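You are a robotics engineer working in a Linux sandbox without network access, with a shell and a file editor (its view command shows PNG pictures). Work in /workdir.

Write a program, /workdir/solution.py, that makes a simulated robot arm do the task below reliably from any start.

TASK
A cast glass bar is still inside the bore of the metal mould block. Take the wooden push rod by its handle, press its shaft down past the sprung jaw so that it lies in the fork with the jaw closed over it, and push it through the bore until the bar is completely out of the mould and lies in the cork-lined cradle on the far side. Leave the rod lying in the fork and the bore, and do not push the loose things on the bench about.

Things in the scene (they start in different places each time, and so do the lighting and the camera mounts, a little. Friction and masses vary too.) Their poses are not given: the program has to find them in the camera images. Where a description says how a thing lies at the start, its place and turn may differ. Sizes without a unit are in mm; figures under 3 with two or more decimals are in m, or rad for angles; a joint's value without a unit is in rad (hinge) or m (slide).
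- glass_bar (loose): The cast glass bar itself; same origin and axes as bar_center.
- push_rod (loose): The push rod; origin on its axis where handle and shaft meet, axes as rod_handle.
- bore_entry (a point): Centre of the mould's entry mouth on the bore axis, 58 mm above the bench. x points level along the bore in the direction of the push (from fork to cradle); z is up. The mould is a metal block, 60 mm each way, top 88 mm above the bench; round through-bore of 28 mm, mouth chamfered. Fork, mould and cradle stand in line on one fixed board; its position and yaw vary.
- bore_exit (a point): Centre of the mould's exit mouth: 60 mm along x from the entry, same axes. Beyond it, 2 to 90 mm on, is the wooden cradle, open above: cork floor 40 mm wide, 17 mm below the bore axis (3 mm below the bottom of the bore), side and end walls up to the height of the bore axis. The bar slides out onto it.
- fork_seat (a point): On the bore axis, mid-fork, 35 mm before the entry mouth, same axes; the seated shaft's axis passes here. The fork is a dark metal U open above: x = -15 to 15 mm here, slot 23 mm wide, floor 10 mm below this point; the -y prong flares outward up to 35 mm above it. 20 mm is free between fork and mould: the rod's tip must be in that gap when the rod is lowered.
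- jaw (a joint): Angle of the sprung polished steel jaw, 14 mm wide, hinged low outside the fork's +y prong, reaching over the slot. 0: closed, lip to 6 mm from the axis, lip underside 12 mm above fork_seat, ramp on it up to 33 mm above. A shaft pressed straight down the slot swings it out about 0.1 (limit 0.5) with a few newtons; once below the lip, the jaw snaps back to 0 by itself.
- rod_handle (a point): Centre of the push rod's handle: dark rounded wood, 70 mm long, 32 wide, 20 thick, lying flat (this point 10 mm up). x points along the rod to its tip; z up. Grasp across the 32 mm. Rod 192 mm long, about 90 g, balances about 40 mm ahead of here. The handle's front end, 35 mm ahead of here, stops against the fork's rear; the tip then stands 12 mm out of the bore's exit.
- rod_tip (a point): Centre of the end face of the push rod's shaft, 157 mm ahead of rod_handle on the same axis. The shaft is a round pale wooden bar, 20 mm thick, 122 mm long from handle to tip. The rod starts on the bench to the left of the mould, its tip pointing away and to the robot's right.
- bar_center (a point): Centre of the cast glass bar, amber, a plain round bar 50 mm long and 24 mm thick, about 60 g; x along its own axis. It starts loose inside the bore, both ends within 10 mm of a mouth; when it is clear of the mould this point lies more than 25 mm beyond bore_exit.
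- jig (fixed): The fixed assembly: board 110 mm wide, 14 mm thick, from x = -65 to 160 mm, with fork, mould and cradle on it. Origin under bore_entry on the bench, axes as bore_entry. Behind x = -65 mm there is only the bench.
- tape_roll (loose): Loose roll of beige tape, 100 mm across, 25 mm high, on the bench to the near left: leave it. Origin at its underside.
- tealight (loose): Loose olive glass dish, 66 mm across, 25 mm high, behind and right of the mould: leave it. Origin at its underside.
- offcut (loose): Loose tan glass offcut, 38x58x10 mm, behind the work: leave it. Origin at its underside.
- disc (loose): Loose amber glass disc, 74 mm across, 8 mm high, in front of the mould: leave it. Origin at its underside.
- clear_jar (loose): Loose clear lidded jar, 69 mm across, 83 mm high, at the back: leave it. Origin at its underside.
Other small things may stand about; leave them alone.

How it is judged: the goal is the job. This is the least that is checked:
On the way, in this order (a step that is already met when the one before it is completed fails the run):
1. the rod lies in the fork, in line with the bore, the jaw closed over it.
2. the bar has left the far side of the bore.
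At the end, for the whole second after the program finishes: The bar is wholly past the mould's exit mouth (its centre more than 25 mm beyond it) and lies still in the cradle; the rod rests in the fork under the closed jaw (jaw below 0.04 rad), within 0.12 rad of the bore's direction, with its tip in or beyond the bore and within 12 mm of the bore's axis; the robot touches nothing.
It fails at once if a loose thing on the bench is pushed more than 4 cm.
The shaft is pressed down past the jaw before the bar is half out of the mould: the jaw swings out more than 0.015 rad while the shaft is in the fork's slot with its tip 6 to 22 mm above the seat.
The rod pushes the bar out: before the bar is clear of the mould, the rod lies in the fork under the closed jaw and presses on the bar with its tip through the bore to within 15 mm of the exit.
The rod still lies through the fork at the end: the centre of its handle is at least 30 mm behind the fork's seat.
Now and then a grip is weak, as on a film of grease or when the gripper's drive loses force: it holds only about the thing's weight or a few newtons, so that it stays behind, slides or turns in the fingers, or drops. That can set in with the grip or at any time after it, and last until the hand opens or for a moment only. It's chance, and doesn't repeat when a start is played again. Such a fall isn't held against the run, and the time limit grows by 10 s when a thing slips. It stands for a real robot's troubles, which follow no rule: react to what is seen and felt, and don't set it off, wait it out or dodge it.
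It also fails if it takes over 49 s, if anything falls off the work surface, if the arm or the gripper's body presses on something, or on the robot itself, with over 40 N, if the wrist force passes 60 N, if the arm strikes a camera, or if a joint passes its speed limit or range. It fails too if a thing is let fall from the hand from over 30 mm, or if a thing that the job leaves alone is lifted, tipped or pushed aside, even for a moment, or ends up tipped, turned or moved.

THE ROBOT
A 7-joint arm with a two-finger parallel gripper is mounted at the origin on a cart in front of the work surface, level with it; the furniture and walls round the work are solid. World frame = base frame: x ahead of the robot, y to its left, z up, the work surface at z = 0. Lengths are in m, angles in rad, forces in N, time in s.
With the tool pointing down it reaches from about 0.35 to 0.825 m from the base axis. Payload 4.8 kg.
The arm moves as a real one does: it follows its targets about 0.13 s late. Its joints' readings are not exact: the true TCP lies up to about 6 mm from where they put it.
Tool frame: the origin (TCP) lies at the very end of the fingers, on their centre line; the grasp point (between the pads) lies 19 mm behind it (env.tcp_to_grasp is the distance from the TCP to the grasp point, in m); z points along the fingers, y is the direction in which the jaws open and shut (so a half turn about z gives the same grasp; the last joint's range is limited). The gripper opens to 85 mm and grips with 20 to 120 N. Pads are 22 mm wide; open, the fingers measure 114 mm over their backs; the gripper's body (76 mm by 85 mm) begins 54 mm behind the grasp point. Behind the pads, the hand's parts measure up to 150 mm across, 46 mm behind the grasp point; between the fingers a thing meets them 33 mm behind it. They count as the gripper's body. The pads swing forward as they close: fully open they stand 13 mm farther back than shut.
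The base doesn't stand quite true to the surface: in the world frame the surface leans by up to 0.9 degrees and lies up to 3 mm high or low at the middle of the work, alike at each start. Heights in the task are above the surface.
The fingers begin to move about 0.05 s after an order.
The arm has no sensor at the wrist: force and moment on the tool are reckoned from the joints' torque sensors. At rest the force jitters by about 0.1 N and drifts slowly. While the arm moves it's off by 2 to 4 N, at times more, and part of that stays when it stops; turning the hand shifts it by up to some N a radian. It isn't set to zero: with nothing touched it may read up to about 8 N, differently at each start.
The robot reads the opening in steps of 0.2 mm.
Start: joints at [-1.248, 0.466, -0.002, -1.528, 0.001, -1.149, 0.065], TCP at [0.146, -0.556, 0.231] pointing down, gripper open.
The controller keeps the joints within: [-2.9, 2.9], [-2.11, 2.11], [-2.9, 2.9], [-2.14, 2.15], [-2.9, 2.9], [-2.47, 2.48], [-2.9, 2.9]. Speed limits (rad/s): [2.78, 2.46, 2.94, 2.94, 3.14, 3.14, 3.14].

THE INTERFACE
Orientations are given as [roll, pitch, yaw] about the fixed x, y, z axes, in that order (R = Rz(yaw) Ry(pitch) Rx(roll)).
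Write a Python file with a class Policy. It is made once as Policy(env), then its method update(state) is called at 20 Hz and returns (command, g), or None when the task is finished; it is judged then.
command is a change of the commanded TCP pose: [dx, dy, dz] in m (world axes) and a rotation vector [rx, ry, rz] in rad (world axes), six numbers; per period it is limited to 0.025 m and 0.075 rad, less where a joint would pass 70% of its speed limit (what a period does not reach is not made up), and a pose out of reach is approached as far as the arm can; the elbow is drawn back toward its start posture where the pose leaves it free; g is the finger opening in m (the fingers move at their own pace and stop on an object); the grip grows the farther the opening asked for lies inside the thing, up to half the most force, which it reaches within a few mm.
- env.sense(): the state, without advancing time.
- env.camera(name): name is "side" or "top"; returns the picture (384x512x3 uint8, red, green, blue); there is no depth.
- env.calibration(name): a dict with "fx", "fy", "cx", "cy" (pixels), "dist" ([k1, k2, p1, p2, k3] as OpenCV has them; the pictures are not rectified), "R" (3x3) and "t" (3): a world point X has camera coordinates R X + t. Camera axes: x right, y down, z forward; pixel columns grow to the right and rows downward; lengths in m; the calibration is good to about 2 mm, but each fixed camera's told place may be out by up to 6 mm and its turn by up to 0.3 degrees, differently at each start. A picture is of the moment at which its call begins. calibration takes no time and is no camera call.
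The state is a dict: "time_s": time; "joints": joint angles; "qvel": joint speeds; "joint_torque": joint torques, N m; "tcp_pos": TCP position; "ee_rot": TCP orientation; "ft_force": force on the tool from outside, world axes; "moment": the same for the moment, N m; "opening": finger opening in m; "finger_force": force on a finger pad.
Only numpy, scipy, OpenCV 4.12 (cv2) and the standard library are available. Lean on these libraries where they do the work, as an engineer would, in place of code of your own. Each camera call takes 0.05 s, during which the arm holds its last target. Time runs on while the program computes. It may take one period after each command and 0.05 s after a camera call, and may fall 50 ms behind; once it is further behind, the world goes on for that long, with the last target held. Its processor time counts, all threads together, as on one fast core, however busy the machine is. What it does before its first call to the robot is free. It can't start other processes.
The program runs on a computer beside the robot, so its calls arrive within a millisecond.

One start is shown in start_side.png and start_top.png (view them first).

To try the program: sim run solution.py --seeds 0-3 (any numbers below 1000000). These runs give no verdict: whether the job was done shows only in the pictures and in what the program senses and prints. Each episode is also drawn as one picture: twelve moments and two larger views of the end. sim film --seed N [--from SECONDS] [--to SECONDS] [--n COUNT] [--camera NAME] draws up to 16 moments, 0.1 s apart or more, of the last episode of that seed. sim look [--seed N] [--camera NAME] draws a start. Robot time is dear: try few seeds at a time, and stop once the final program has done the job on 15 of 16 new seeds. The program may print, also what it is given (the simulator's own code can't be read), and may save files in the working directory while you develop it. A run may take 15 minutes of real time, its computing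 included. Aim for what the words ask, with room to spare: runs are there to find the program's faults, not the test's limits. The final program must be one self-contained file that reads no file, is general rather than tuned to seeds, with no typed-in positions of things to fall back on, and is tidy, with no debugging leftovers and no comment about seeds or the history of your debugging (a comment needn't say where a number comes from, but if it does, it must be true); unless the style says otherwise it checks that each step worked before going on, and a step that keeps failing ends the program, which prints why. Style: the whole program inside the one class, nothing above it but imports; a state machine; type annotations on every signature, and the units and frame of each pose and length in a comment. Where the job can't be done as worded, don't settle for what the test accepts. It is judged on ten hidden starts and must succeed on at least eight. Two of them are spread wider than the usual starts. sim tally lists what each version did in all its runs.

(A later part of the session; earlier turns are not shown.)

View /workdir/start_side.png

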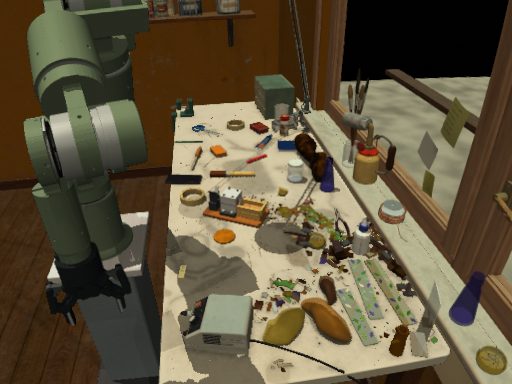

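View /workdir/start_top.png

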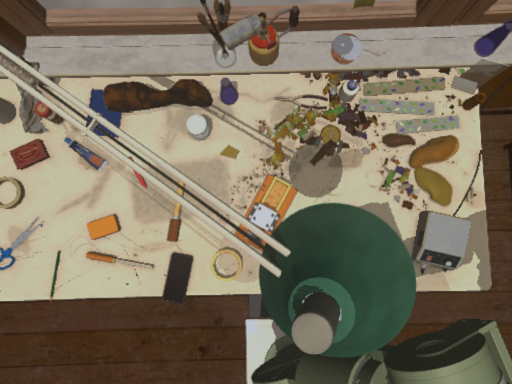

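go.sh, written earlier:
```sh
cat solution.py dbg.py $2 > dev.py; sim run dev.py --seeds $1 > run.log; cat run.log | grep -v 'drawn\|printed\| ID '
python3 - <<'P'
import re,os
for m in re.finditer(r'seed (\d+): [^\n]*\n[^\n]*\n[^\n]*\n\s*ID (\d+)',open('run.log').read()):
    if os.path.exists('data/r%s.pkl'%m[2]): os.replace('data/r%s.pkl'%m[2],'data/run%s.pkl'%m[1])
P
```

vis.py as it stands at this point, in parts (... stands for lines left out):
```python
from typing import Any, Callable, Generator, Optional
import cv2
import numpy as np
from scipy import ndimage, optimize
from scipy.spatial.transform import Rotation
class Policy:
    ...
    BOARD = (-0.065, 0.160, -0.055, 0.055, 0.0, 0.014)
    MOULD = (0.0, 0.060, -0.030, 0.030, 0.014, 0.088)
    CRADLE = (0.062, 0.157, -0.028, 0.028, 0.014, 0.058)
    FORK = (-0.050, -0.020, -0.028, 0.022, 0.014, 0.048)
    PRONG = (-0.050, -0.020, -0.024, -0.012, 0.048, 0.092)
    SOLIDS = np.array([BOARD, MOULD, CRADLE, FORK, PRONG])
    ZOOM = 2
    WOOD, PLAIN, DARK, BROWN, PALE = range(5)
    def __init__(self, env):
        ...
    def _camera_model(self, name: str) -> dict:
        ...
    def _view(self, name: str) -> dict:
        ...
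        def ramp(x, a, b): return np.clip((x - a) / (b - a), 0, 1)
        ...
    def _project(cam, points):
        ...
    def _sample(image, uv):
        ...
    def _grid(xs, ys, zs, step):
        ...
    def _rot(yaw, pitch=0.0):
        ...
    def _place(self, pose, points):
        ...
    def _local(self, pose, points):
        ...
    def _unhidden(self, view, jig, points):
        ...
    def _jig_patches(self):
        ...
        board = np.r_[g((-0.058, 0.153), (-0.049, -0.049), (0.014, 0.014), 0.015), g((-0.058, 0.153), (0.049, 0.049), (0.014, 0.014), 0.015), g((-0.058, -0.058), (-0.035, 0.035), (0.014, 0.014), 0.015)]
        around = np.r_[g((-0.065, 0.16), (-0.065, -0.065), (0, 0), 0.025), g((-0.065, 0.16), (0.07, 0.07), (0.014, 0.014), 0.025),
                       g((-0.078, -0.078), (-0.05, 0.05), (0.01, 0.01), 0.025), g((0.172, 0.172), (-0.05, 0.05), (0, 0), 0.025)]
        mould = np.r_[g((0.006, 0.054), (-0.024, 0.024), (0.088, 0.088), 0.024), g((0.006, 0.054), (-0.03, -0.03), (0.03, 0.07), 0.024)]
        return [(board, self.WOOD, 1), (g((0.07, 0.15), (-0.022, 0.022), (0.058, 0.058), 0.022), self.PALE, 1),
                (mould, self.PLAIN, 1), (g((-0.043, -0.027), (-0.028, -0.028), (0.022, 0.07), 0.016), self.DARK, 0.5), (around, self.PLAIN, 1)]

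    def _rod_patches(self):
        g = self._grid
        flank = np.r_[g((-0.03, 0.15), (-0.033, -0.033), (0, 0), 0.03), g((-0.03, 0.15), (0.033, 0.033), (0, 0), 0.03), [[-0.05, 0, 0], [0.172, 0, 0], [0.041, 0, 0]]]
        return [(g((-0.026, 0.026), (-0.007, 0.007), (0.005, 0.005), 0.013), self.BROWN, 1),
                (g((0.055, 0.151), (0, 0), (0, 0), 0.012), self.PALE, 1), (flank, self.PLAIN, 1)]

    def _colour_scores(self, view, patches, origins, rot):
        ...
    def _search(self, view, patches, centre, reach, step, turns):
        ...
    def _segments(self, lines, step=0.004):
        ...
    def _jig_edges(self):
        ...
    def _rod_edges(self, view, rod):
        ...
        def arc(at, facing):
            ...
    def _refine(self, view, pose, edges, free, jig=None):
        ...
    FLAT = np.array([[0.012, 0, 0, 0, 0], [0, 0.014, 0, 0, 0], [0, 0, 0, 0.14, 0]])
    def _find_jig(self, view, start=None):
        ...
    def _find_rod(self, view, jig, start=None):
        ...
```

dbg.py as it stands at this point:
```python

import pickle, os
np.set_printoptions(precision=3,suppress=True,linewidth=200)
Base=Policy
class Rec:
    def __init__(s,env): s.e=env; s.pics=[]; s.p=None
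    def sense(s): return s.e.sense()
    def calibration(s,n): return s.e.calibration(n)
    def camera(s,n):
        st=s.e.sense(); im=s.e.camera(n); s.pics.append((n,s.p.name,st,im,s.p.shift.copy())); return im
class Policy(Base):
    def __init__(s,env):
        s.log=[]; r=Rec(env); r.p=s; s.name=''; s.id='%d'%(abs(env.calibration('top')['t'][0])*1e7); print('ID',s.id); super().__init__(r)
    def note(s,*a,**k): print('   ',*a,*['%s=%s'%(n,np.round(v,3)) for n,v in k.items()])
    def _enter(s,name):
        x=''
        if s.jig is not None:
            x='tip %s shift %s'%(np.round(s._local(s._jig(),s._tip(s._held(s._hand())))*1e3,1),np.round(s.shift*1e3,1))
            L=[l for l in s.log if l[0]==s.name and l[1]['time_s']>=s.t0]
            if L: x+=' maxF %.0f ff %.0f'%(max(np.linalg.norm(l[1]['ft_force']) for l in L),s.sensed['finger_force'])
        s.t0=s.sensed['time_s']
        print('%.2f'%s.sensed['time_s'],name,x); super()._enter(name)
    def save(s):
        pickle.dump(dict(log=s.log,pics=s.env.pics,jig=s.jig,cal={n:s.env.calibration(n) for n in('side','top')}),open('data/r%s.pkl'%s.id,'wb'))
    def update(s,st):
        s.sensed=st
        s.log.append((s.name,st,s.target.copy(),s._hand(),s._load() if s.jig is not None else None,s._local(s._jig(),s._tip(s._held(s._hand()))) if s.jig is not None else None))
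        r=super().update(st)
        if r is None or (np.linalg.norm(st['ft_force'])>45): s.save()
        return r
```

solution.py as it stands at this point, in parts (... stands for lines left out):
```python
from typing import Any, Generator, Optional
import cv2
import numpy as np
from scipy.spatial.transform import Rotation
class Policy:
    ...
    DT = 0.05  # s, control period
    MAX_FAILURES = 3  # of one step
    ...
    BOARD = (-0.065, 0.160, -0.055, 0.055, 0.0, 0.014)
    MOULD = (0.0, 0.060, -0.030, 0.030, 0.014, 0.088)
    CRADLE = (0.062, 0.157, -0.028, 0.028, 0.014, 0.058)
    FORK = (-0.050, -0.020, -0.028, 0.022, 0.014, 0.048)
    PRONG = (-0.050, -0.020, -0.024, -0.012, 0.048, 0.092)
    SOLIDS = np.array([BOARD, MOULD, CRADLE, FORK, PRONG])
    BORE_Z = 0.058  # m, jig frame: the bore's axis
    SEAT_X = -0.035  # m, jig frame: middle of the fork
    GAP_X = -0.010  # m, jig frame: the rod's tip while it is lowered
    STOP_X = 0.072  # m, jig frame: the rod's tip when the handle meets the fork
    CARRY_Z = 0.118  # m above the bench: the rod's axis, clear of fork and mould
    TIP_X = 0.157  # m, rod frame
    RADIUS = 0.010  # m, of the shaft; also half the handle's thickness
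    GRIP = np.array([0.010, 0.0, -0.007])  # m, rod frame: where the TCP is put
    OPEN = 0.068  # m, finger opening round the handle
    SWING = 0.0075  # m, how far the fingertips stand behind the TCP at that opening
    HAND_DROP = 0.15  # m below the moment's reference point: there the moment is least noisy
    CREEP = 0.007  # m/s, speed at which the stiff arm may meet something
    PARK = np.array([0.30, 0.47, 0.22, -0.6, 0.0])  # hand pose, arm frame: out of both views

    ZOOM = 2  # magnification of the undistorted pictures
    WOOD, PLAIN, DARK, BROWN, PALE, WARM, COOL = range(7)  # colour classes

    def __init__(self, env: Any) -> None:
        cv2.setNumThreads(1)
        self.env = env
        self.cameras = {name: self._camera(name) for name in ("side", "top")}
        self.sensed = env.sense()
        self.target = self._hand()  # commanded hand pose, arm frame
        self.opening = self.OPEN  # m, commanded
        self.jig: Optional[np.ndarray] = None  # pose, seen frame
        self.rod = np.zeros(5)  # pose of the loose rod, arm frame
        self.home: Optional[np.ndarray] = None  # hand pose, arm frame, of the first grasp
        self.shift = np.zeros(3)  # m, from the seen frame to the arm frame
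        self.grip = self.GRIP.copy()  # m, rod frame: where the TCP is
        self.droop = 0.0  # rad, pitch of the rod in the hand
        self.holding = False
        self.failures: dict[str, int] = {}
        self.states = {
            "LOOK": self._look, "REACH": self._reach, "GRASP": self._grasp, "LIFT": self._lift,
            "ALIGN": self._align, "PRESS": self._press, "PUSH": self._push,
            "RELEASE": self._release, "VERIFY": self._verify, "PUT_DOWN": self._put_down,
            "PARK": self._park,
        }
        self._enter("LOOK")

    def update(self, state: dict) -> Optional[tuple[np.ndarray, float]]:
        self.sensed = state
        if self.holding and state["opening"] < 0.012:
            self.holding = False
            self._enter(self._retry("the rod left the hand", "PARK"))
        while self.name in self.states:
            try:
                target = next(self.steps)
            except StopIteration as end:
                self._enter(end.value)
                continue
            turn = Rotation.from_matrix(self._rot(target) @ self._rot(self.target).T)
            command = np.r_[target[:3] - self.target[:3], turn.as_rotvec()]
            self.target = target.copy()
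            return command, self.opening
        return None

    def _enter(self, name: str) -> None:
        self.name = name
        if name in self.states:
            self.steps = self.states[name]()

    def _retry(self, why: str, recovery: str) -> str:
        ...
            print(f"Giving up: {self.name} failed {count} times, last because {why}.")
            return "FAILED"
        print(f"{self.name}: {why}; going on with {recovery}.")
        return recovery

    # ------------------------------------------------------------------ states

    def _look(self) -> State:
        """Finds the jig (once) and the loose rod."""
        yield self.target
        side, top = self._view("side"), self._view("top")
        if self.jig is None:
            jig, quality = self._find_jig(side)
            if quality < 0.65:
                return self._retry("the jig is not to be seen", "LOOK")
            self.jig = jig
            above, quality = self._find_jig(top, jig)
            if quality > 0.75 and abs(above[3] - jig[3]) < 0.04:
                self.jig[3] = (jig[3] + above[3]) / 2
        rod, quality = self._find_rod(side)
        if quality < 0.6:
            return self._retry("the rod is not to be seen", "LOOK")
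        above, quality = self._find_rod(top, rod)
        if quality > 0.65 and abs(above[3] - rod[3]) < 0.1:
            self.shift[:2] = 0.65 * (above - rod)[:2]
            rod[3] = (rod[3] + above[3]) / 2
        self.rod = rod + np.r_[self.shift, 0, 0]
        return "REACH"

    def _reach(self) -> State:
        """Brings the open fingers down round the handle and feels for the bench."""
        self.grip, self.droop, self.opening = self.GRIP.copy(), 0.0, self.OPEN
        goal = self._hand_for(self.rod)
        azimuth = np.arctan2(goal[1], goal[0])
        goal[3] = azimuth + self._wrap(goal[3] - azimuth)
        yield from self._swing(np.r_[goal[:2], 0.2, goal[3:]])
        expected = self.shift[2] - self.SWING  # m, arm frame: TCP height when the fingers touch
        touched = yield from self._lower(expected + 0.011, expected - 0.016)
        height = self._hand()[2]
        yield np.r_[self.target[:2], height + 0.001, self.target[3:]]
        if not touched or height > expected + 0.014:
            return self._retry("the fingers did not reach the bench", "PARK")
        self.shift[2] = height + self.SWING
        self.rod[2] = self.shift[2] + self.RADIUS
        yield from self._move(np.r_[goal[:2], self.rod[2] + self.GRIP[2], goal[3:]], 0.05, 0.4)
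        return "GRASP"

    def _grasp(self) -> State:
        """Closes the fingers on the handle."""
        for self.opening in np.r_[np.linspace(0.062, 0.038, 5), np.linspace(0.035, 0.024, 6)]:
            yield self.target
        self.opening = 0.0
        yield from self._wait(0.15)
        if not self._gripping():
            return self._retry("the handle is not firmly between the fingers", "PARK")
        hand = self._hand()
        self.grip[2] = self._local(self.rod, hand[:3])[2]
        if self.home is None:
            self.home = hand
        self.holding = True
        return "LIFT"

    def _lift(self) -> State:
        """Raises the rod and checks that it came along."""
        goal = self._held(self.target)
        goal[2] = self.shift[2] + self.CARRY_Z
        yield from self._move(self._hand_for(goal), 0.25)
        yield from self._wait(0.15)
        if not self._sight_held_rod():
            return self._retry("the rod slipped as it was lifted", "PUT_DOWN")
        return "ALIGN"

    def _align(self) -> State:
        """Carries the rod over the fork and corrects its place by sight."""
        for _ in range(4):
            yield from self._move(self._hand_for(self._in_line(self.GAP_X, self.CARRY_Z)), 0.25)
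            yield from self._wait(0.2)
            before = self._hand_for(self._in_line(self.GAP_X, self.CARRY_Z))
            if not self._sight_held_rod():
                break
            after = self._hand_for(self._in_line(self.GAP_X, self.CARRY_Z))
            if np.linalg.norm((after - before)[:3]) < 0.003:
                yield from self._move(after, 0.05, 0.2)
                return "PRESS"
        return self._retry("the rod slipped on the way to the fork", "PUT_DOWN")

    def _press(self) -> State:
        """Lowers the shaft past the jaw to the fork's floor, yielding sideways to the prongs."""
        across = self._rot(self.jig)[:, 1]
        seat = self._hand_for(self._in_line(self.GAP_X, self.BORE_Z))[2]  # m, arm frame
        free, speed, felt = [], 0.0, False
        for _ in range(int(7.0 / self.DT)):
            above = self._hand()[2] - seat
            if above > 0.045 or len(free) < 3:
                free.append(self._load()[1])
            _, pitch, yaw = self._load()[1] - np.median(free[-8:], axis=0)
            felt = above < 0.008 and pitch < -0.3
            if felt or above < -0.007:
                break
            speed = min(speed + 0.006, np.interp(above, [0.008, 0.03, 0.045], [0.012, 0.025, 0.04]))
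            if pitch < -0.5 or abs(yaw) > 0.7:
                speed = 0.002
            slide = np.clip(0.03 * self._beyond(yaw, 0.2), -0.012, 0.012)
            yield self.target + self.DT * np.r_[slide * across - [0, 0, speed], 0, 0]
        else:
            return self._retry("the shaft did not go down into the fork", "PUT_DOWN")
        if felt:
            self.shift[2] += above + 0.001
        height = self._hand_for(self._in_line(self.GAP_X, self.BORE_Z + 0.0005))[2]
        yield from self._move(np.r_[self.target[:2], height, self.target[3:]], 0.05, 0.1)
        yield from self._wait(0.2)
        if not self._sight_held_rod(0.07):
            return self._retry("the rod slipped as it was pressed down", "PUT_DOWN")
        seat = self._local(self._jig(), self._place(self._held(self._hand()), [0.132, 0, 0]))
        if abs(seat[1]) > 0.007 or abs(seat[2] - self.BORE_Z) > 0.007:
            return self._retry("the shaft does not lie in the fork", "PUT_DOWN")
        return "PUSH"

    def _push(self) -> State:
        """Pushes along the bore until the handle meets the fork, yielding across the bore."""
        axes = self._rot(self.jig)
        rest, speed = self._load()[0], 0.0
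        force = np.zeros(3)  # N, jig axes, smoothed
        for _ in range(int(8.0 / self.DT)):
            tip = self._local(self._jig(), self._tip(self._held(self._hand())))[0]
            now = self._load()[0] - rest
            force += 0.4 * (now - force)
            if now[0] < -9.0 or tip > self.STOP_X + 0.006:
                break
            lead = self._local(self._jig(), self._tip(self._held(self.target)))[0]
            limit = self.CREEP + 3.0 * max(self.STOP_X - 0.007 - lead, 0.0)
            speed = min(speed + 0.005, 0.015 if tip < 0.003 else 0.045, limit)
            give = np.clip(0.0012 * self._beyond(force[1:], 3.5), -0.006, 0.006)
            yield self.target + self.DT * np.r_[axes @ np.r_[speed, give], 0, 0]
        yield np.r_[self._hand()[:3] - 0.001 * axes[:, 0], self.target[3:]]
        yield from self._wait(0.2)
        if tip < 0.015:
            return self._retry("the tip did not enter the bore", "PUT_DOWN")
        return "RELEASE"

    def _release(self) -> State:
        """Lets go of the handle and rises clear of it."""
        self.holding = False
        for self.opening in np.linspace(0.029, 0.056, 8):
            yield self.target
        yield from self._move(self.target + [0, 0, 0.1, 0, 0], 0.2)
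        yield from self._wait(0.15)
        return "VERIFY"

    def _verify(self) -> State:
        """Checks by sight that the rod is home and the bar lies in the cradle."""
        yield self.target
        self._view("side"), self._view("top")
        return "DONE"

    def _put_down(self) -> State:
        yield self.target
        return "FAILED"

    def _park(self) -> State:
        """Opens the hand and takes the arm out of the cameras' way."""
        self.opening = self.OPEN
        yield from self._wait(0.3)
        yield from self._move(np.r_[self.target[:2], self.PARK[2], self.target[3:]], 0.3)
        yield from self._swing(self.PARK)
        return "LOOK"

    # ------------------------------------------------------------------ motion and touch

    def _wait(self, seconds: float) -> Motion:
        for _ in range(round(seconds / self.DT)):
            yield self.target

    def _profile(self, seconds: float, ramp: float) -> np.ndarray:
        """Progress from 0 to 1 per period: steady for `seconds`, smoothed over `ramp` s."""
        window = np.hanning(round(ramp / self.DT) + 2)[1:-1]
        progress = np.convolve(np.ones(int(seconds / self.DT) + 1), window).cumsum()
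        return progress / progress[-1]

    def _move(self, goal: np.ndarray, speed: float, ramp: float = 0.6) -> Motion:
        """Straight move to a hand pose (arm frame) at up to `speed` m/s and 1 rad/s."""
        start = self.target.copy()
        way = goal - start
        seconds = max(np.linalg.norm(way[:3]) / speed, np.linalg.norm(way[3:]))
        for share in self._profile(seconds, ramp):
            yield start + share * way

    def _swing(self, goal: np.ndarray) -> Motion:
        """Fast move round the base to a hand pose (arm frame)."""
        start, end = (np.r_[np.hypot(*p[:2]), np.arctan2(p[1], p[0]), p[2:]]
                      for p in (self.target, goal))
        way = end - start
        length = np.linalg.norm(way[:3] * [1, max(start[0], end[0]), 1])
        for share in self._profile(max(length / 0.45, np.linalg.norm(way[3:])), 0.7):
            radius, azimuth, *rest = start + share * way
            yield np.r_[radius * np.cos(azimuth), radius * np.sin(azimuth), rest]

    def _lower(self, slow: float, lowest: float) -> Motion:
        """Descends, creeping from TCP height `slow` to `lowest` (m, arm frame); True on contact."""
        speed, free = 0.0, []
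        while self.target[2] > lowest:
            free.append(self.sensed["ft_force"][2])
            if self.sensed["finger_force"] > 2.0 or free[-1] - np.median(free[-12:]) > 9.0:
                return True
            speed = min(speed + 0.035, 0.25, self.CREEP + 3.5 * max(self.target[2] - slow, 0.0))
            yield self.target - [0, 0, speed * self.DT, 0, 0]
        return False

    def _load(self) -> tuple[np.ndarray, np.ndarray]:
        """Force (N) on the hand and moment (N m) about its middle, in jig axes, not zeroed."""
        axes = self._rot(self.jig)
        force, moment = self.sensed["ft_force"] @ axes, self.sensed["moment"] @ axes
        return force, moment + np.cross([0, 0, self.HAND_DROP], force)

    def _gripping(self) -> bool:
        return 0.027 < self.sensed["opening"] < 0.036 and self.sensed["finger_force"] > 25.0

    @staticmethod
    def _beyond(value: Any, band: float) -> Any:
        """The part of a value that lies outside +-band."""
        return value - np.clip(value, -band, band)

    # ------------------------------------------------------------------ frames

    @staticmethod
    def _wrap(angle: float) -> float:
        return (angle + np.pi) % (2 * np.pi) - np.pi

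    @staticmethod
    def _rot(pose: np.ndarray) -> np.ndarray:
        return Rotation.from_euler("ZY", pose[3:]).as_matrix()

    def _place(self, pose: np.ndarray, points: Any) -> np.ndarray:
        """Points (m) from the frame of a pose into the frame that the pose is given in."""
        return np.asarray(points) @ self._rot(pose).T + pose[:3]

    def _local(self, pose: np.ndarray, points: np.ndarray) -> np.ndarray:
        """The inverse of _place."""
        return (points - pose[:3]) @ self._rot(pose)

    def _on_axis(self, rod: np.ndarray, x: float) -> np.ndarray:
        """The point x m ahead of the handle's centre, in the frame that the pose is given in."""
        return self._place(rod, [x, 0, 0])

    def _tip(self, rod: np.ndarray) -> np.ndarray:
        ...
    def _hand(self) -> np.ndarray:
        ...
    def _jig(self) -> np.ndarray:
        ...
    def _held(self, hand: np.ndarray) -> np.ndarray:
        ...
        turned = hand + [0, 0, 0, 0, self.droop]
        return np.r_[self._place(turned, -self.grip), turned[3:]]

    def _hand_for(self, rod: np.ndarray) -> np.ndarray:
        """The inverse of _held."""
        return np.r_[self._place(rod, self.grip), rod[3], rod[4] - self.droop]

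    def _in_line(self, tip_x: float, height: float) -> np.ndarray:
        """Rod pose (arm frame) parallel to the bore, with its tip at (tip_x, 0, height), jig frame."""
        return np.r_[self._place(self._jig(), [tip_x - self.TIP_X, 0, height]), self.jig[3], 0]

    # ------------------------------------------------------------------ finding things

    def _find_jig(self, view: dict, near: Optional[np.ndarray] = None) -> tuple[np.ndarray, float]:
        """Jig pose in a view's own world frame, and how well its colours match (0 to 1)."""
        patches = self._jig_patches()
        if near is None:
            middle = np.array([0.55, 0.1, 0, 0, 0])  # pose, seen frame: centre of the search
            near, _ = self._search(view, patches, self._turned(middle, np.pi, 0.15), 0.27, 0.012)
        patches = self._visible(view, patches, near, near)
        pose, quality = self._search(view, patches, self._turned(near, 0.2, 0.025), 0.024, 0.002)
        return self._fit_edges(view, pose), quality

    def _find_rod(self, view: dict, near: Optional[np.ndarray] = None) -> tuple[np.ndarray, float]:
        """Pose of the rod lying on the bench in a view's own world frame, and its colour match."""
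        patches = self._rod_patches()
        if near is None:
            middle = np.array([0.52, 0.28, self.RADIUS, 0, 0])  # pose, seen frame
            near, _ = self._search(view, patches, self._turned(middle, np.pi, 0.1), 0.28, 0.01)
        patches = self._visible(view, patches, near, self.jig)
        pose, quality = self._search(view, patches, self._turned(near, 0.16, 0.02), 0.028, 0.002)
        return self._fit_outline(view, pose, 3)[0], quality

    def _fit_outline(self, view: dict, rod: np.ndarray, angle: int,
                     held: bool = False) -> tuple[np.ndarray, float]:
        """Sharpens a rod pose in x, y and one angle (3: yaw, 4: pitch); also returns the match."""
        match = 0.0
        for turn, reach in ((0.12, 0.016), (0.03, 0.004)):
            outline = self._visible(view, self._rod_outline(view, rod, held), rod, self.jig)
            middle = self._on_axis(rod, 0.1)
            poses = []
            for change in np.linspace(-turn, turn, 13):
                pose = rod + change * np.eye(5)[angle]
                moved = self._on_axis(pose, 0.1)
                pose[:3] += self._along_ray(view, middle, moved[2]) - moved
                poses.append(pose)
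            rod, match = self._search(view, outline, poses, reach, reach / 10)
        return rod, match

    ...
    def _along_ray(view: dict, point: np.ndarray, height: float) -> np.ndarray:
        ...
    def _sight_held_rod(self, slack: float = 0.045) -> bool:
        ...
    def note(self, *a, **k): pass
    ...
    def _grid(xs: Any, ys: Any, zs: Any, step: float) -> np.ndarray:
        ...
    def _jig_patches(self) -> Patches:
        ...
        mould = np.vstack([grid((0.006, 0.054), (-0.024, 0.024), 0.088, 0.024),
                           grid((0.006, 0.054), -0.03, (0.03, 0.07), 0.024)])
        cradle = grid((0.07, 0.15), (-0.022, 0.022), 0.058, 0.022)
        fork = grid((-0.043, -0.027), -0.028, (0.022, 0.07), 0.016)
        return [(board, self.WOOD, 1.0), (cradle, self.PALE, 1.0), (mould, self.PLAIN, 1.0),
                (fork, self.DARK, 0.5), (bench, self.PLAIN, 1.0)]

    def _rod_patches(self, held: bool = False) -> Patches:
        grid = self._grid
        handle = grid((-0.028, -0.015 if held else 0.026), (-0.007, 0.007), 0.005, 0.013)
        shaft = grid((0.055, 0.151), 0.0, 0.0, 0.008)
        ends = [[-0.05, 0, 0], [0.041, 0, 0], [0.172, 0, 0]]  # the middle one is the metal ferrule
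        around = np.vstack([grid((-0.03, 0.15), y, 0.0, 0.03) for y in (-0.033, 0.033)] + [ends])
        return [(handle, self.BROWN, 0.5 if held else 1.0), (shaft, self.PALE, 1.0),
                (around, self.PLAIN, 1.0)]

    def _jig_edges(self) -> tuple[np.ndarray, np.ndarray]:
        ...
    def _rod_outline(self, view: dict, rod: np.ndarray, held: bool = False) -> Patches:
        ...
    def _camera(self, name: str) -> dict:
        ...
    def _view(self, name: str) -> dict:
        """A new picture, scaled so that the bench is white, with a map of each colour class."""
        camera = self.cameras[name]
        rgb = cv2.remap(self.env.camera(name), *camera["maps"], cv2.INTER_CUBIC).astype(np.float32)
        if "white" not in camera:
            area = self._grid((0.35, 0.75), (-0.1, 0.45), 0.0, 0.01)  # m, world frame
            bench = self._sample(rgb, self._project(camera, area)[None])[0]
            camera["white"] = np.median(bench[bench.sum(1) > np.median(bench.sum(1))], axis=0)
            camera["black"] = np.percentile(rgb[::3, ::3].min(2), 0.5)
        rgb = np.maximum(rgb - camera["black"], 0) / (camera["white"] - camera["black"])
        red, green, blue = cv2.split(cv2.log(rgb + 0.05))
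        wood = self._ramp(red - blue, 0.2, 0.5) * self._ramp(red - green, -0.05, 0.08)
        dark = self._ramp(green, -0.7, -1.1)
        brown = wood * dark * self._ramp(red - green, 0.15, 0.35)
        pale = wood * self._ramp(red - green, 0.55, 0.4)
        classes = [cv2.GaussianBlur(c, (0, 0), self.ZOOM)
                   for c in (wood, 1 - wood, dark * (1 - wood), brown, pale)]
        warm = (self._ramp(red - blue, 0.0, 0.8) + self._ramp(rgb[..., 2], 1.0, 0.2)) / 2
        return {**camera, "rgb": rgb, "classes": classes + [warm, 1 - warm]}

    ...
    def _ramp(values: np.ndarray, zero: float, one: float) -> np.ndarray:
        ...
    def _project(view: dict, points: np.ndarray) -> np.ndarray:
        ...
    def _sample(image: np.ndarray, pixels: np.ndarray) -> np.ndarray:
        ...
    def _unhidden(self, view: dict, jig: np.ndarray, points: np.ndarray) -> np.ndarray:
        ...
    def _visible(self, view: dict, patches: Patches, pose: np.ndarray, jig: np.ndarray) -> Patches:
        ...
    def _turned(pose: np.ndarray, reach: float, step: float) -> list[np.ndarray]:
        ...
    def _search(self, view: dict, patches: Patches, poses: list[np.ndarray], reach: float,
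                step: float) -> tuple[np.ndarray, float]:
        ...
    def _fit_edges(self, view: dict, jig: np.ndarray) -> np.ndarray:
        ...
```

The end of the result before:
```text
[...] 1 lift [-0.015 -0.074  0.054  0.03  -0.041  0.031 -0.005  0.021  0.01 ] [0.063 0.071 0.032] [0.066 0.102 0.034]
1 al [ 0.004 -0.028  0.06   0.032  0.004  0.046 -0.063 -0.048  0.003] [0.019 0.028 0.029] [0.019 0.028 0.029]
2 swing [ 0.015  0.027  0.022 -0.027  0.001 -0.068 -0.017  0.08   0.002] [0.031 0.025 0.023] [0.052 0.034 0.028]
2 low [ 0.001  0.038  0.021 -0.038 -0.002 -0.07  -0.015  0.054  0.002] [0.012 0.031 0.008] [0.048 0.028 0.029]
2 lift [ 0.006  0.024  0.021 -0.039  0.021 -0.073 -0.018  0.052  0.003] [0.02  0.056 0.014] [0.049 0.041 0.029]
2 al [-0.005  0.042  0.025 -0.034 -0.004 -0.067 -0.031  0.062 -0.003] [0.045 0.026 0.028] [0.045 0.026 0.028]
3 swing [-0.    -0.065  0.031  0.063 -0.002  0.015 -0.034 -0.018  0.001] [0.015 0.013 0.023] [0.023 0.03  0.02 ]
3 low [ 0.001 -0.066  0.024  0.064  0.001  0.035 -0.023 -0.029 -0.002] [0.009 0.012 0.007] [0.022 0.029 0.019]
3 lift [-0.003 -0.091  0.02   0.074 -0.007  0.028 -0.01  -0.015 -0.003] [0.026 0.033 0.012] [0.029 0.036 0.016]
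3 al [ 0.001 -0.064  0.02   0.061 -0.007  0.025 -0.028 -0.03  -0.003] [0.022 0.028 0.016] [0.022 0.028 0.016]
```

```bash
cd /workdir; python3 - <<'E'
s=open('solution.py').read()
def rep(a,b,new):
    global s
    i=s.index(a);j=s.index(b,i);s=s[:i]+new+s[j:]
def sub(a,b):
    global s
    assert a in s,a
    s=s.replace(a,b)
sub("    GAP_X =","    TOUCH_X = 0.014  # m, jig frame: the rod's tip while it feels for the mould's top\n    GAP_X =")
rep("    HAND_DROP","    CREEP","    WRIST_Z = 0.18  # m above the held rod: the point that the sensed moment is taken about\n    GIVE = 0.0005  # m/N, how far the held shaft gives when it is pressed on something\n")
sub("WARM, COOL = range(7)","AMBER, WARM, COOL = range(8)")
sub("(wood, 1 - wood, dark * (1 - wood), brown, pale)]","(wood, 1 - wood, dark * (1 - wood), brown, pale, amber)]")
sub("        classes = [cv2","        amber = self._ramp(red - blue, 0.6, 1.8)\n        classes = [cv2")
rep("        self.rod = np.zeros(5)","    def _enter",'''        self.rod = np.zeros(5)  # pose of the loose rod, arm frame
        self.rest = "bench"  # where the loose rod lies: "bench", "leaning" on the jig, or "fork"
        self.home: Optional[np.ndarray] = None  # rod pose, arm frame, where it was first grasped
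        self.shift = np.zeros(3)  # m, from the seen frame to the arm frame
        self.bench_shift = np.zeros(2)  # m, the same in x and y as the top camera suggests it
        self.grip = self.GRIP.copy()  # m, rod frame: where the TCP is
        self.droop = 0.0  # rad, pitch of the rod in the hand
        self.holding = False
        self.wrenches: list[np.ndarray] = []  # force and moment per period, world axes
        self.noise: Optional[np.ndarray] = None  # their covariance in free motion
        self.tare = np.zeros(6)  # their value with nothing touched
        self.failures: dict[str, int] = {}
        self.states = {
            "LOOK": self._look, "REACH": self._reach, "GRASP": self._grasp, "LIFT": self._lift,
            "CARRY": self._carry, "TOUCH": self._touch, "PRESS": self._press, "PUSH": self._push,
            "RELEASE": self._release, "VERIFY": self._verify,
            "LEVEL": self._level, "PUT_DOWN": self._put_down, "PARK": self._park,
        }
        self._enter("LOOK")

    def update(self, state: dict) -> Optional[tuple[np.ndarray, float]]:
        self.sensed = state
        self.wrenches.append(np.r_[state["ft_force"], state["moment"]])
        if self.holding and state["opening"] < 0.012:
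            self._enter(self._retry("the rod left the hand", "PARK"))
        while self.name in self.states:
            try:
                target = next(self.steps)
            except StopIteration as end:
                self._enter(end.value)
                continue
            turn = Rotation.from_matrix(self._rot(target) @ self._rot(self.target).T)
            command = np.r_[target[:3] - self.target[:3], turn.as_rotvec()]
            self.target = target.copy()
            return command, self.opening
        return None

''')
rep("    def _look","    # ------------------------------------------------------------------ motion",'''    def _look(self) -> State:
        """Finds the jig (once) and the loose rod."""
        yield self.target
        side, top = self._view("side"), self._view("top")
        if self.jig is None:
            jig, quality = self._find_jig(side)
            if quality < 0.65:
                return self._retry("the jig is not to be seen", "LOOK")
            above, quality = self._find_jig(top, jig)
            if quality > 0.75 and abs(above[3] - jig[3]) < 0.04:
                jig[3] = (jig[3] + above[3]) / 2
            self.jig = jig
        rod, quality = self._find_rod(side)
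        self.rest = "bench"
        if self.home is not None:
            self.rest, rod, quality = self._find_fallen_rod(side, top, rod)
        if quality < 0.55:
            return self._retry("the rod is not to be seen", "LOOK")
        if self.rest != "fork":
            above, quality = self._find_rod(top, rod)
            if quality > 0.65 and abs(above[3] - rod[3]) < 0.1:
                self.bench_shift = 0.65 * (above - rod)[:2]
                rod[3] = (rod[3] + above[3]) / 2
            self.shift[:2] = self.bench_shift
        self.rod = rod + np.r_[self.shift, 0, 0]
        self.note("look", self.rest, rod=self.rod, q=quality)
        return "REACH"

    def _reach(self) -> State:
        """Brings the open fingers down round the handle; on the bench it feels for the surface."""
        self.grip, self.droop, self.opening = self.GRIP.copy(), 0.0, self.OPEN
        azimuth = np.arctan2(self.rod[1], self.rod[0])
        self.rod[3] = azimuth + self._wrap(self.rod[3] - azimuth)
        if abs(self.rod[3] - azimuth) > 2.75:
            return self._retry("the wrist cannot turn to the rod", "LOOK")
        goal = self._hand_for(self.rod)
        yield from self._swing(np.r_[goal[:2], 0.17, goal[3:]])
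        if self.rest != "bench":
            if (yield from self._lower(goal[2] + 0.003, goal[2])):
                return self._retry("the fingers met something beside the handle", "PARK")
            yield from self._settle()
            return "GRASP"
        expected = self.shift[2] - self.SWING  # m, arm frame: TCP height when the fingers touch
        touched = yield from self._lower(expected + 0.011, expected - 0.016)
        height = self._hand()[2]
        if self.noise is None:
            self.noise = np.cov(np.transpose(self.wrenches[:-3]))
        yield np.r_[goal[:2], height + 0.001, goal[3:]]
        if not touched or height > expected + 0.014:
            return self._retry("the fingers did not reach the bench", "PARK")
        self.shift[2] = height + self.SWING
        self.rod[2] = self.shift[2] + self.RADIUS
        yield from self._move(self._hand_for(self.rod), 0.05, 0.4)
        return "GRASP"

    def _grasp(self) -> State:
        """Closes the fingers on the handle; in the fork the hand yields sideways meanwhile."""
        across = self._rot(self.target)[:, 1]
        self.tare = self.wrenches[-1]
        step = 0.001 if self.rest == "fork" else 0.002  # m per period, near the handle
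        for self.opening in np.r_[np.linspace(0.062, 0.044, 4), np.arange(0.04, 0.023, -step), 0, 0, 0]:
            push = (self.wrenches[-1] - self.tare)[:3] @ across if self.rest == "fork" else 0.0
            slide = np.clip(0.002 * self._beyond(push, 4.0), -0.015, 0.015)
            yield self.target + self.DT * np.r_[slide * across, 0, 0]
        if self.sensed["opening"] < 0.027:
            return self._retry("the fingers missed the handle", "PARK")
        if not self._gripping():
            return self._retry("the grip is not firm", "GRASP")
        self.grip[2] = self._local(self.rod, self._hand()[:3])[2]
        if self.home is None:
            self.home = self._held(self._hand())
        self.holding = True
        return "LEVEL" if self.rest == "fork" else "LIFT"

    def _lift(self) -> State:
        """Raises the rod and checks that it came along."""
        rod = self._held(self.target)
        rod[2], rod[4] = self.shift[2] + self.CARRY_Z, 0.0
        yield from self._move(self._hand_for(rod), 0.25)
        yield from self._settle()
        if not self._track_held_rod(self.TILTED):
            return self._retry("the rod slipped as it was lifted", "PUT_DOWN")
        return "CARRY"

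    def _carry(self) -> State:
        """Carries the rod over the fork, with its tip above the mould."""
        yield from self._move(self._hand_at(self.TOUCH_X, self.CARRY_Z), 0.25)
        yield from self._settle()
        if not self._track_held_rod(self.TILTED):
            return self._retry("the rod slipped on the way to the fork", "PUT_DOWN")
        yield from self._move(self._hand_at(self.TOUCH_X, self.CARRY_Z), 0.05, 0.3)
        return "TOUCH"

    def _touch(self) -> State:
        """Feels the tip's height on the mould, which lets one camera place the tip over the gap."""
        on_mould = self.MOULD[5] + self.RADIUS  # m, jig frame: the tip's height when it touches
        self.tare = np.mean(self.wrenches[-4:], axis=0)
        while (lift := self._shaft_force(self.TOUCH_X)[1]) < 2.0:
            if self._tip_in_jig()[2] < on_mould - 0.014:
                return self._retry("the mould's top was not felt", "PUT_DOWN")
            yield self.target - [0, 0, 0.015 * self.DT, 0, 0]
        error = self._tip_in_jig()[2] + self.GIVE * lift - on_mould
        self.note("touch", error=error * 1e3, lift=lift)
        yield np.r_[self.target[:2], self._hand()[2] + 0.001, self.target[3:]]
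        self.shift[2] += np.clip(error, -0.003, 0.003)  # the bench's lean explains no more
        self.droop += self._beyond(error, 0.003) / (self.TIP_X - self.grip[0])
        yield from self._move(self._hand_at(self.TOUCH_X, on_mould + 0.006), 0.05, 0.3)
        yield from self._move(self._hand_at(self.GAP_X, on_mould + 0.006), 0.08, 0.4)
        yield from self._settle()
        if not self._track_held_rod(0.0):
            return self._retry("the rod slipped above the fork", "PUT_DOWN")
        yield from self._move(self._hand_at(self.GAP_X, on_mould + 0.004), 0.05, 0.3)
        return "PRESS"

    def _press(self) -> State:
        """Lowers the shaft past the jaw to the fork's floor, yielding sideways to the prongs."""
        across, speed = self._rot(self.jig)[:, 1], 0.0
        for _ in range(round(6.0 / self.DT)):
            above = self._tip_in_jig()[2] - self.BORE_Z
            side, lift = self._shaft_force(self.SEAT_X)
            felt = above < 0.004 and lift > 3.0
            if felt or above < -0.005:
                break
            speed = min(speed + 0.005, np.interp(above, [0.006, 0.025], [0.012, 0.025]))
            if lift > 4.5 or abs(side) > 6.0:
                speed = 0.003
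            slide = np.clip(0.003 * self._beyond(side, 2.0), -0.012, 0.012)
            yield self.target + self.DT * np.r_[slide * across - [0, 0, speed], 0, 0]
        else:
            return self._retry("the shaft did not go down into the fork", "PUT_DOWN")
        self.note("press", felt=felt, above=above * 1e3, lift=lift, side=side)
        height = self._hand()[2] + 0.0015 + (self.GIVE * lift if felt else -above)
        yield from self._move(np.r_[self.target[:2], height, self.target[3:]], 0.05, 0.1)
        yield from self._settle()
        sighting = self._sight_held_rod(0.0)
        if sighting is None or abs(sighting[0][1]) > 0.008:
            return self._retry("the shaft does not lie in the fork", "PUT_DOWN")
        self.shift += self._tip_in_jig()[1] * across
        return "PUSH"

    def _push(self) -> State:
        """Pushes along the bore until the handle meets the fork, yielding across the bore."""
        axes, speed, against = self._rot(self.jig), 0.0, []
        for _ in range(round(8.0 / self.DT)):
            tip = self._tip_in_jig()[0]
            against.append(-self.sensed["ft_force"] @ axes[:, 0])
            if against[-1] - np.median(against) > 9.0 or tip > self.STOP_X + 0.007:
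                break
            near_stop = self.CREEP + 3.0 * max(self.STOP_X - 0.008 - tip - 0.15 * speed, 0.0)
            speed = min(speed + 0.005, 0.015 if tip < 0.003 else 0.032, near_stop)
            give = np.clip(0.0015 * self._beyond(self._shaft_force(self.SEAT_X), 2.0), -0.006, 0.006)
            yield self.target + self.DT * np.r_[axes @ np.r_[speed, give], 0, 0]
        self.note("push", tip=tip * 1e3, f=against[-1] - np.median(against))
        yield np.r_[self._hand()[:3] - 0.001 * axes[:, 0], self.target[3:]]
        yield from self._settle()
        if tip < 0.015:
            return self._retry("the tip did not enter the bore", "PUT_DOWN")
        return "RELEASE"

    def _release(self) -> State:
        """Lets go of the handle and rises clear of it."""
        self.holding = False
        for self.opening in np.linspace(0.029, 0.056, 8):
            yield self.target
        yield from self._move(self.target + [0, 0, 0.1, 0, 0], 0.2)
        yield from self._settle()
        return "VERIFY"

    def _verify(self) -> State:
        """Checks by sight that the rod is home and that the bar lies in the cradle."""
        yield self.target
        side = self._view("side")
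        rod, quality, m = self._find_rod_in_fork(side)
        tip = self._local(self.jig, self._tip(rod))[0]
        self.note("verify", q=quality, m=m, tip=tip * 1e3, pitch=rod[4])
        if quality < 0.55:
            return self._retry("the rod is not in the fork", "PARK")
        if tip > self.MOULD[1] + 0.004 and self._bar_is_out(side):
            print("Done: the bar lies in the cradle and the rod in the fork.")
            return "DONE"
        self.rest, self.rod = "fork", rod + np.r_[self.shift, 0, 0]
        return self._retry("the bar is not clear of the mould", "REACH")

    def _level(self) -> State:
        """Turns a rod that was grasped again in the fork back into line with the bore."""
        rod = self._held(self._hand())
        tip = self._tip_in_jig()
        self.shift += tip[1] * self._rot(self.jig)[:, 1]
        if tip[0] > 0.003:
            yield from self._move(self._hand_at(tip[0], self.BORE_Z + 0.001), 0.03, 0.3)
            return "PUSH"
        height = tip[2] + (tip[0] - self.FORK[0]) * np.tan(rod[4])  # m, at the fork's rear edge
        yield from self._move(self._hand_at(self.GAP_X, height + 0.003), 0.05)
        yield from self._settle()
        return "PRESS"

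    def _put_down(self) -> State:
        """Lays a slipped rod back where it first lay, so that it can be grasped afresh."""
        tip = self._tip_in_jig()
        if abs(tip[1]) < 0.03 and tip[0] > self.FORK[0]:
            back = (self.FORK[0] - 0.012 - tip[0]) * self._rot(self.jig)[:, 0]
            yield from self._move(self.target + np.r_[back, 0, 0], 0.1, 0.4)
        self.grip, self.droop = self.GRIP.copy(), 0.0
        goal = self._hand_for(self.home)
        high = self.CARRY_Z - self.RADIUS  # m above the grasp on the bench
        if self.target[2] < goal[2] + high - 0.02:
            yield from self._move(np.r_[self.target[:2], goal[2] + high, self.target[3:]], 0.2, 0.4)
        # The hand comes down on an arc round the tip's place, so a hanging tip need not slide.
        reach, ahead = self.TIP_X - self.GRIP[0], self._rot(goal)[:, 0]
        angles = np.interp(self._profile(1.2, 0.6), [0, 1], np.arcsin(np.array([high, 0.007]) / reach))
        arc = [goal + np.r_[reach * ((1 - np.cos(a)) * ahead + [0, 0, np.sin(a)]), 0, 0] for a in angles]
        yield from self._move(arc[0], 0.25)
        free = self.sensed["ft_force"][2]
        for pose in arc:
            if self.sensed["ft_force"][2] - free > 15.0:
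                yield np.r_[self._hand()[:3], self.target[3:]]
                break
            yield pose
        yield from self._settle()
        return "PARK"

    def _park(self) -> State:
        """Opens the hand and takes the arm out of the cameras' way."""
        self.holding, self.opening = False, self.OPEN
        yield self.target
        while self.sensed["opening"] < 0.05:
            yield self.target
        yield from self._move(np.r_[self.target[:2], 0.17, self.target[3:]], 0.3, 0.4)
        yield from self._swing(self.PARK)
        return "LOOK"

''')
rep("    def _wait","    def _profile",'''    def _settle(self) -> Motion:
        """Lets the arm catch up; if the target was out of its reach, takes over where it is."""
        for _ in range(4):
            yield self.target
        if np.linalg.norm((self._hand() - self.target)[:3]) > 0.007:
            self.target[:3] = self._hand()[:3]

''')
rep("    def _load","    @staticmethod\n    def _beyond",'''    def _shaft_force(self, x: float) -> np.ndarray:
        """Sideways and upward force (N) on the held shaft, if it is touched at x (m, jig frame).

        The errors of the sensed force and moment go together, so a least-squares estimate that
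        is weighted with their covariance is much quieter than either reading.
        """
        axes = self._rot(self.jig)
        lever = (x - self._local(self._jig(), self._hand()[:3])[0]) * axes[:, 0] - [0, 0, self.WRIST_Z]
        rub, *across = np.c_[axes.T, np.cross(lever, axes.T)]  # readings per N along each axis
        model = np.transpose(across)
        noise = self.noise + np.diag([0.3] * 3 + [0.02] * 3) ** 2 + 0.25 * np.outer(rub, rub)
        weighted = np.linalg.solve(noise, model).T
        return np.linalg.solve(weighted @ model, weighted @ (self.wrenches[-1] - self.tare))

    def _gripping(self) -> bool:
        return 0.027 < self.sensed["opening"] < 0.036 and self.sensed["finger_force"] > 40.0

''')
rep("    def _in_line","    # ------------------------------------------------------------------ finding",'''    def _hand_at(self, tip_x: float, height: float) -> np.ndarray:
        """Hand pose (arm frame) that puts the rod along the jig, tip at (tip_x, 0, height) m in it."""
        centre = self._place(self._jig(), [tip_x - self.TIP_X, 0, height])
        return self._hand_for(np.r_[centre, self.jig[3], 0])

    def _tip_in_jig(self) -> np.ndarray:
        """Where the held rod's tip is now; m, jig frame."""
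        return self._local(self._jig(), self._tip(self._held(self._hand())))

''')
rep("    def _find_rod(","    @staticmethod\n    def _along_ray",'''    def _find_rod(self, view: dict, near: Optional[np.ndarray] = None,
                  turn: float = 0.16) -> tuple[np.ndarray, float]:
        """Pose of the loose rod in a view's own world frame, and its colour match (0 to 1)."""
        patches = self._rod_patches()
        if near is None:
            middle = np.array([0.52, 0.25, self.RADIUS, 0, 0])  # pose, seen frame
            near, _ = self._search(view, patches, self._turned(middle, np.pi, 0.1), 0.3, 0.01)
        patches = self._visible(view, patches, near, self.jig)
        pose, quality = self._search(view, patches, self._turned(near, turn, 0.03), 0.03, 0.002)
        return self._fit_outline(view, pose, 0.12, held=False), quality

    def _find_rod_in_fork(self, view: dict) -> tuple[np.ndarray, float, float]:
        """The best of the poses (seen frame) that a loose rod can have in the fork."""
        found = []
        for tip in np.arange(self.STOP_X, -0.028, -0.004):
            ahead = tip - self.FORK[0]  # m, from the fork's rear edge to the tip
            if tip > 0:  # (height above the seat in m, pitch): level, or tipped within the bore
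                rests = [(0.0, 0.0), (0.0, -0.004 / ahead)]
            else:  # tipped under the jaw, or on it with the handle on the bench
                rests = [(0.0, -0.1), (0.0, -0.2), (0.0, -0.32), (0.01, -0.39), (0.022, -0.46)]
            for height, pitch in rests:
                edge = self._place(self.jig, [self.FORK[0], 0, self.BORE_Z + height])
                pose = np.r_[edge, self.jig[3], pitch]
                pose[:3] = self._on_axis(pose, ahead - self.TIP_X)
                found.append((pose, *self._match(view, pose)))
        return max(found, key=lambda candidate: candidate[1] + 2 * candidate[2])

    def _find_fallen_rod(self, side: dict, top: dict, flat: np.ndarray) -> tuple[str, np.ndarray, float]:
        """How a rod lies that was handled before, its pose (seen frame) and its colour match."""
        rod, quality, outline = self._find_rod_in_fork(side)
        found = [("fork", rod, quality, outline)]
        for pitch in (0.0, -0.25, -0.45):
            height = self.RADIUS - 0.035 * pitch  # m: the handle's rear end is on the bench
            near = np.r_[self._along_ray(side, flat[:3], height), flat[3], pitch]
            rod, _ = self._find_rod(side, near, 0.16 - pitch)
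            shaft = self._local(self.jig, self._place(rod, self._grid((0.04, 0.15), 0, 0, 0.01)))
            over_jig = ((abs(shaft[:, 1]) < 0.03) & (abs(shaft[:, 0] - 0.053) < 0.103)).any()
            if over_jig == (pitch < 0):
                found.append(("leaning" if over_jig else "bench", rod, *self._match(side, rod)))
        scores = [quality + 2 * outline + 0.5 * self._search(top, self._rod_patches(), [rod], 0.02, 0.002)[1]
                  for _, rod, quality, outline in found]
        for f, sc in zip(found, scores): self.note("  cand", f[0], rod=f[1], q=f[2], m=f[3], s=sc)
        return found[int(np.argmax(scores))][:3]

    def _match(self, view: dict, rod: np.ndarray) -> tuple[float, float]:
        """How well the rod's colours and its outline (0 to 1 each) fit at a pose, seen frame."""
        colours, outline = (self._search(view, self._visible(view, patches, rod, self.jig), [rod], 0.002, 0.002)[1]
                            for patches in (self._rod_patches(), self._rod_outline(view, rod, False)))
        return colours, outline

    def _bar_is_out(self, view: dict) -> bool:
        """Whether the amber bar shows in the cradle, wholly past the mould."""
        places = np.arange(0.06, 0.128, 0.002)  # m, jig frame: the bar's centre
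        top = self._grid((-0.022, 0.022), 0.0, 0.06, 0.004)  # m, from there: its upper side
        beyond = self._grid((0.03, 0.036), 0.0, 0.056, 0.003)
        best = (0.0, 0.0)
        for y in (-0.006, -0.003, 0.0, 0.003, 0.006):
            for x in places:
                bar, cork = (self._sample(view["classes"][self.AMBER], self._project(
                    view, self._place(self.jig, points + [x, y, 0]))[None]).mean() for points in (top, beyond))
                best = max(best, (bar - 0.5 * cork, x, bar, cork, y))
        self.note("bar", best=best)
        return True

    def _sight_held_rod(self, tilts: float) -> Optional[tuple[np.ndarray, float]]:
        """How the held rod differs in the side view from where it should be; None if it is gone.

        Returns its offset (m, rod axes) and its extra pitch (rad), sought within +-`tilts`. The
        pads fix its yaw. One view cannot tell height from distance, so the height is taken as known.
        """
        self.sensed = self.env.sense()
        expected = self._held(self._hand()) - np.r_[self.shift, 0, 0]
        view = self._view("side")
        rod = self._fit_outline(view, expected, tilts, held=True)
        shaft = self._visible(view, self._rod_patches()[1:2], rod, self.jig)
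        quality = self._search(view, shaft, [rod], 0.0, 1.0)[1]
        tilt = rod[4] - expected[4]
        if abs(tilt) < 0.07:  # no more than the fit's own error
            tilt = 0.0
        self.note("sight", q=quality, tilt=rod[4] - expected[4])
        if quality < 0.6:
            return None
        expected[4] += tilt
        middle = self._on_axis(expected, 0.1)
        offset = self._along_ray(view, self._on_axis(rod, 0.1), middle[2]) - middle
        self.note("   ->", offset=1e3 * offset @ self._rot(expected))
        return offset @ self._rot(expected), tilt

    def _track_held_rod(self, tilts: float) -> bool:
        """Corrects the grip and the camera's shift by sight; False if the grip is no longer good."""
        sighting = self._sight_held_rod(tilts)
        if sighting is None or not self._gripping():
            return False
        offset, tilt = sighting
        if abs(self.droop + tilt) > 0.18 or not -0.025 < self.grip[0] - offset[0] < 0.025:
            return False
        self.droop += tilt
        self.grip[0] -= offset[0]
        self.shift -= offset[1] * self._rot(self._hand())[:, 1]
        return True

    def _fit_outline(self, view: dict, rod: np.ndarray, turn: float, held: bool) -> np.ndarray:
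        """Sharpens a rod pose in x, y and by up to `turn` rad in pitch (if held) or yaw."""
        angle = np.eye(5)[4 if held else 3]
        for scale, extra in ((1.0, self._rod_patches()[1:2]), (0.15, [])):
            outline = self._visible(view, self._rod_outline(view, rod, held) + extra, rod, self.jig)
            middle = self._on_axis(rod, 0.1)
            poses = [rod + change * angle for change in np.unique(np.linspace(-1, 1, 13) * turn * scale)]
            for pose in poses:  # each turns about the pixel of the shaft's middle
                moved = self._on_axis(pose, 0.1)
                pose[:3] += self._along_ray(view, middle, moved[2]) - moved
            reach = scale * (0.028 if held else 0.016)
            rod, _ = self._search(view, outline, poses, reach, reach / 14)
        return rod

''')
sub("    ZOOM = 2","    TILTED = 0.24  # rad, how much pitch a slip is looked for in the side view\n    ZOOM = 2")
sub("def _rod_patches(self, held: bool = False)","def _rod_patches(self)")
sub("(-0.028, -0.015 if held else 0.026)","(-0.026, 0.026)")
sub("[(handle, self.BROWN, 0.5 if held else 1.0), (shaft, self.PALE, 1.0),\n                (around","[(handle, self.BROWN, 1.0), (shaft, self.PALE, 1.0), (around")
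sub("held: bool = False","held: bool")
sub("    SEAT_X","    SEAT_X")
open('solution.py','w').write(s)
s=open('dbg.py').read()
s=s.replace("s._load() if s.jig is not None else None","(st['ft_force']@s._rot(s.jig),s._shaft_force(-.035)) if s.noise is not None else None").replace("s.name,st,s.target","s.name,st,s.target")
open('dbg.py','w').write(s)
E
bash go.sh 0-3
```

```text
seed 0: stopped at 10.46 s: the program stopped with an error, or used up its computing time (10.46 s, 0.51 s of it while the program computed)
  peaks (forces smoothed over 0.04 s; joint_speed as a share of its limit): {'wrist_N': 21.65, 'joint_speed': 0.24}
    Traceback (most recent call last):
      File "/workdir/dev.py", line 832, in update
        r=super().update(st)
      File "/workdir/dev.py", line 93, in update
        target = next(self.steps)
      File "/workdir/dev.py", line 199, in _lift
        if not self._track_held_rod(self.TILTED):
               ~~~~~~~~~~~~~~~~~~~~^^^^^^^^^^^^^
      File "/workdir/dev.py", line 570, in _track_held_rod
        sighting = self._sight_held_rod(tilts)
      File "/workdir/dev.py", line 611, in _sight_held_rod
        patches = self._visible(view, self._rod_patches(held=True), near, self.jig)
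                                      ~~~~~~~~~~~~~~~~~^^^^^^^^^^^
    TypeError: Policy._rod_patches() got an unexpected keyword argument 'held'
    0.00 LOOK 
        look bench rod=[ 0.469  0.445  0.01  -1.268  0.   ] q=0.924
    0.05 REACH tip [ 610.8 -725.9  237.4] shift [ 4.7 -2.1  0. ] maxF 4 ff 0
    8.41 GRASP tip [-119.3   23.1    7.2] shift [ 4.7 -2.1 -1.9] maxF 20 ff 0
    9.21 LIFT tip [-119.6   24.6   10. ] shift [ 4.7 -2.1 -1.9] maxF 9 ff 58
seed 1: stopped at 10.31 s: the program stopped with an error, or used up its computing time (10.31 s, 0.56 s of it while the program computed)
  peaks (forces smoothed over 0.04 s; joint_speed as a share of its limit): {'wrist_N': 23.99, 'joint_speed': 0.24}
    Traceback (most recent call last):
      File "/workdir/dev.py", line 832, in update
        r=super().update(st)
      File "/workdir/dev.py", line 93, in update
        target = next(self.steps)
      File "/workdir/dev.py", line 199, in _lift
        if not self._track_held_rod(self.TILTED):
               ~~~~~~~~~~~~~~~~~~~~^^^^^^^^^^^^^
      File "/workdir/dev.py", line 570, in _track_held_rod
        sighting = self._sight_held_rod(tilts)
      File "/workdir/dev.py", line 611, in _sight_held_rod
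        patches = self._visible(view, self._rod_patches(held=True), near, self.jig)
                                      ~~~~~~~~~~~~~~~~~^^^^^^^^^^^
    TypeError: Policy._rod_patches() got an unexpected keyword argument 'held'
    0.00 LOOK 
        look bench rod=[ 0.549  0.278  0.01  -0.692  0.   ] q=0.842
    0.05 REACH tip [ 113.5 -831.8  237.4] shift [-5.  10.4  0. ] maxF 4 ff 0
    8.26 GRASP tip [ 83.9 169.5   7.7] shift [-5.  10.4 -4. ] maxF 28 ff 0
    9.06 LIFT tip [ 84.7 170.7  10.4] shift [-5.  10.4 -4. ] maxF 13 ff 61
seed 2: stopped at 10.64 s: the program stopped with an error, or used up its computing time (10.64 s, 0.54 s of it while the program computed)
  peaks (forces smoothed over 0.04 s; joint_speed as a share of its limit): {'wrist_N': 17.04, 'joint_speed': 0.23}
    Traceback (most recent call last):
      File "/workdir/dev.py", line 832, in update
        r=super().update(st)
      File "/workdir/dev.py", line 93, in update
        target = next(self.steps)
      File "/workdir/dev.py", line 199, in _lift
        if not self._track_held_rod(self.TILTED):
               ~~~~~~~~~~~~~~~~~~~~^^^^^^^^^^^^^
      File "/workdir/dev.py", line 570, in _track_held_rod
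        sighting = self._sight_held_rod(tilts)
      File "/workdir/dev.py", line 611, in _sight_held_rod
        patches = self._visible(view, self._rod_patches(held=True), near, self.jig)
                                      ~~~~~~~~~~~~~~~~~^^^^^^^^^^^
    TypeError: Policy._rod_patches() got an unexpected keyword argument 'held'
    0.00 LOOK 
        look bench rod=[ 0.491  0.457  0.01  -1.161  0.   ] q=0.854
    0.05 REACH tip [ 429.  -689.5  237.4] shift [ 1.7 -8.   0. ] maxF 3 ff 0
    8.59 GRASP tip [-257.6  139.3    7. ] shift [ 1.7 -8.  -2. ] maxF 18 ff 0
    9.39 LIFT tip [-257.8  140.9   10.1] shift [ 1.7 -8.  -2. ] maxF 9 ff 57
seed 3: stopped at 10.42 s: the program stopped with an error, or used up its computing time (10.42 s, 0.53 s of it while the program computed)
  peaks (forces smoothed over 0.04 s; joint_speed as a share of its limit): {'wrist_N': 19.78, 'joint_speed': 0.24}
    Traceback (most recent call last):
      File "/workdir/dev.py", line 832, in update
        r=super().update(st)
      File "/workdir/dev.py", line 93, in update
        target = next(self.steps)
      File "/workdir/dev.py", line 199, in _lift
        if not self._track_held_rod(self.TILTED):
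               ~~~~~~~~~~~~~~~~~~~~^^^^^^^^^^^^^
      File "/workdir/dev.py", line 570, in _track_held_rod
        sighting = self._sight_held_rod(tilts)
      File "/workdir/dev.py", line 611, in _sight_held_rod
        patches = self._visible(view, self._rod_patches(held=True), near, self.jig)
                                      ~~~~~~~~~~~~~~~~~^^^^^^^^^^^
    TypeError: Policy._rod_patches() got an unexpected keyword argument 'held'
    0.00 LOOK 
        look bench rod=[ 0.479  0.406  0.01  -0.405  0.   ] q=0.765
    0.05 REACH tip [ 399.6 -809.2  237.4] shift [-2.6  4.6  0. ] maxF 3 ff 0
    8.38 GRASP tip [  1.9 248.7   8. ] shift [-2.6  4.6 -2.4] maxF 25 ff 0
    9.18 LIFT tip [  2.1 250.2  10.4] shift [-2.6  4.6 -2.4] maxF 8 ff 56
4 run
```

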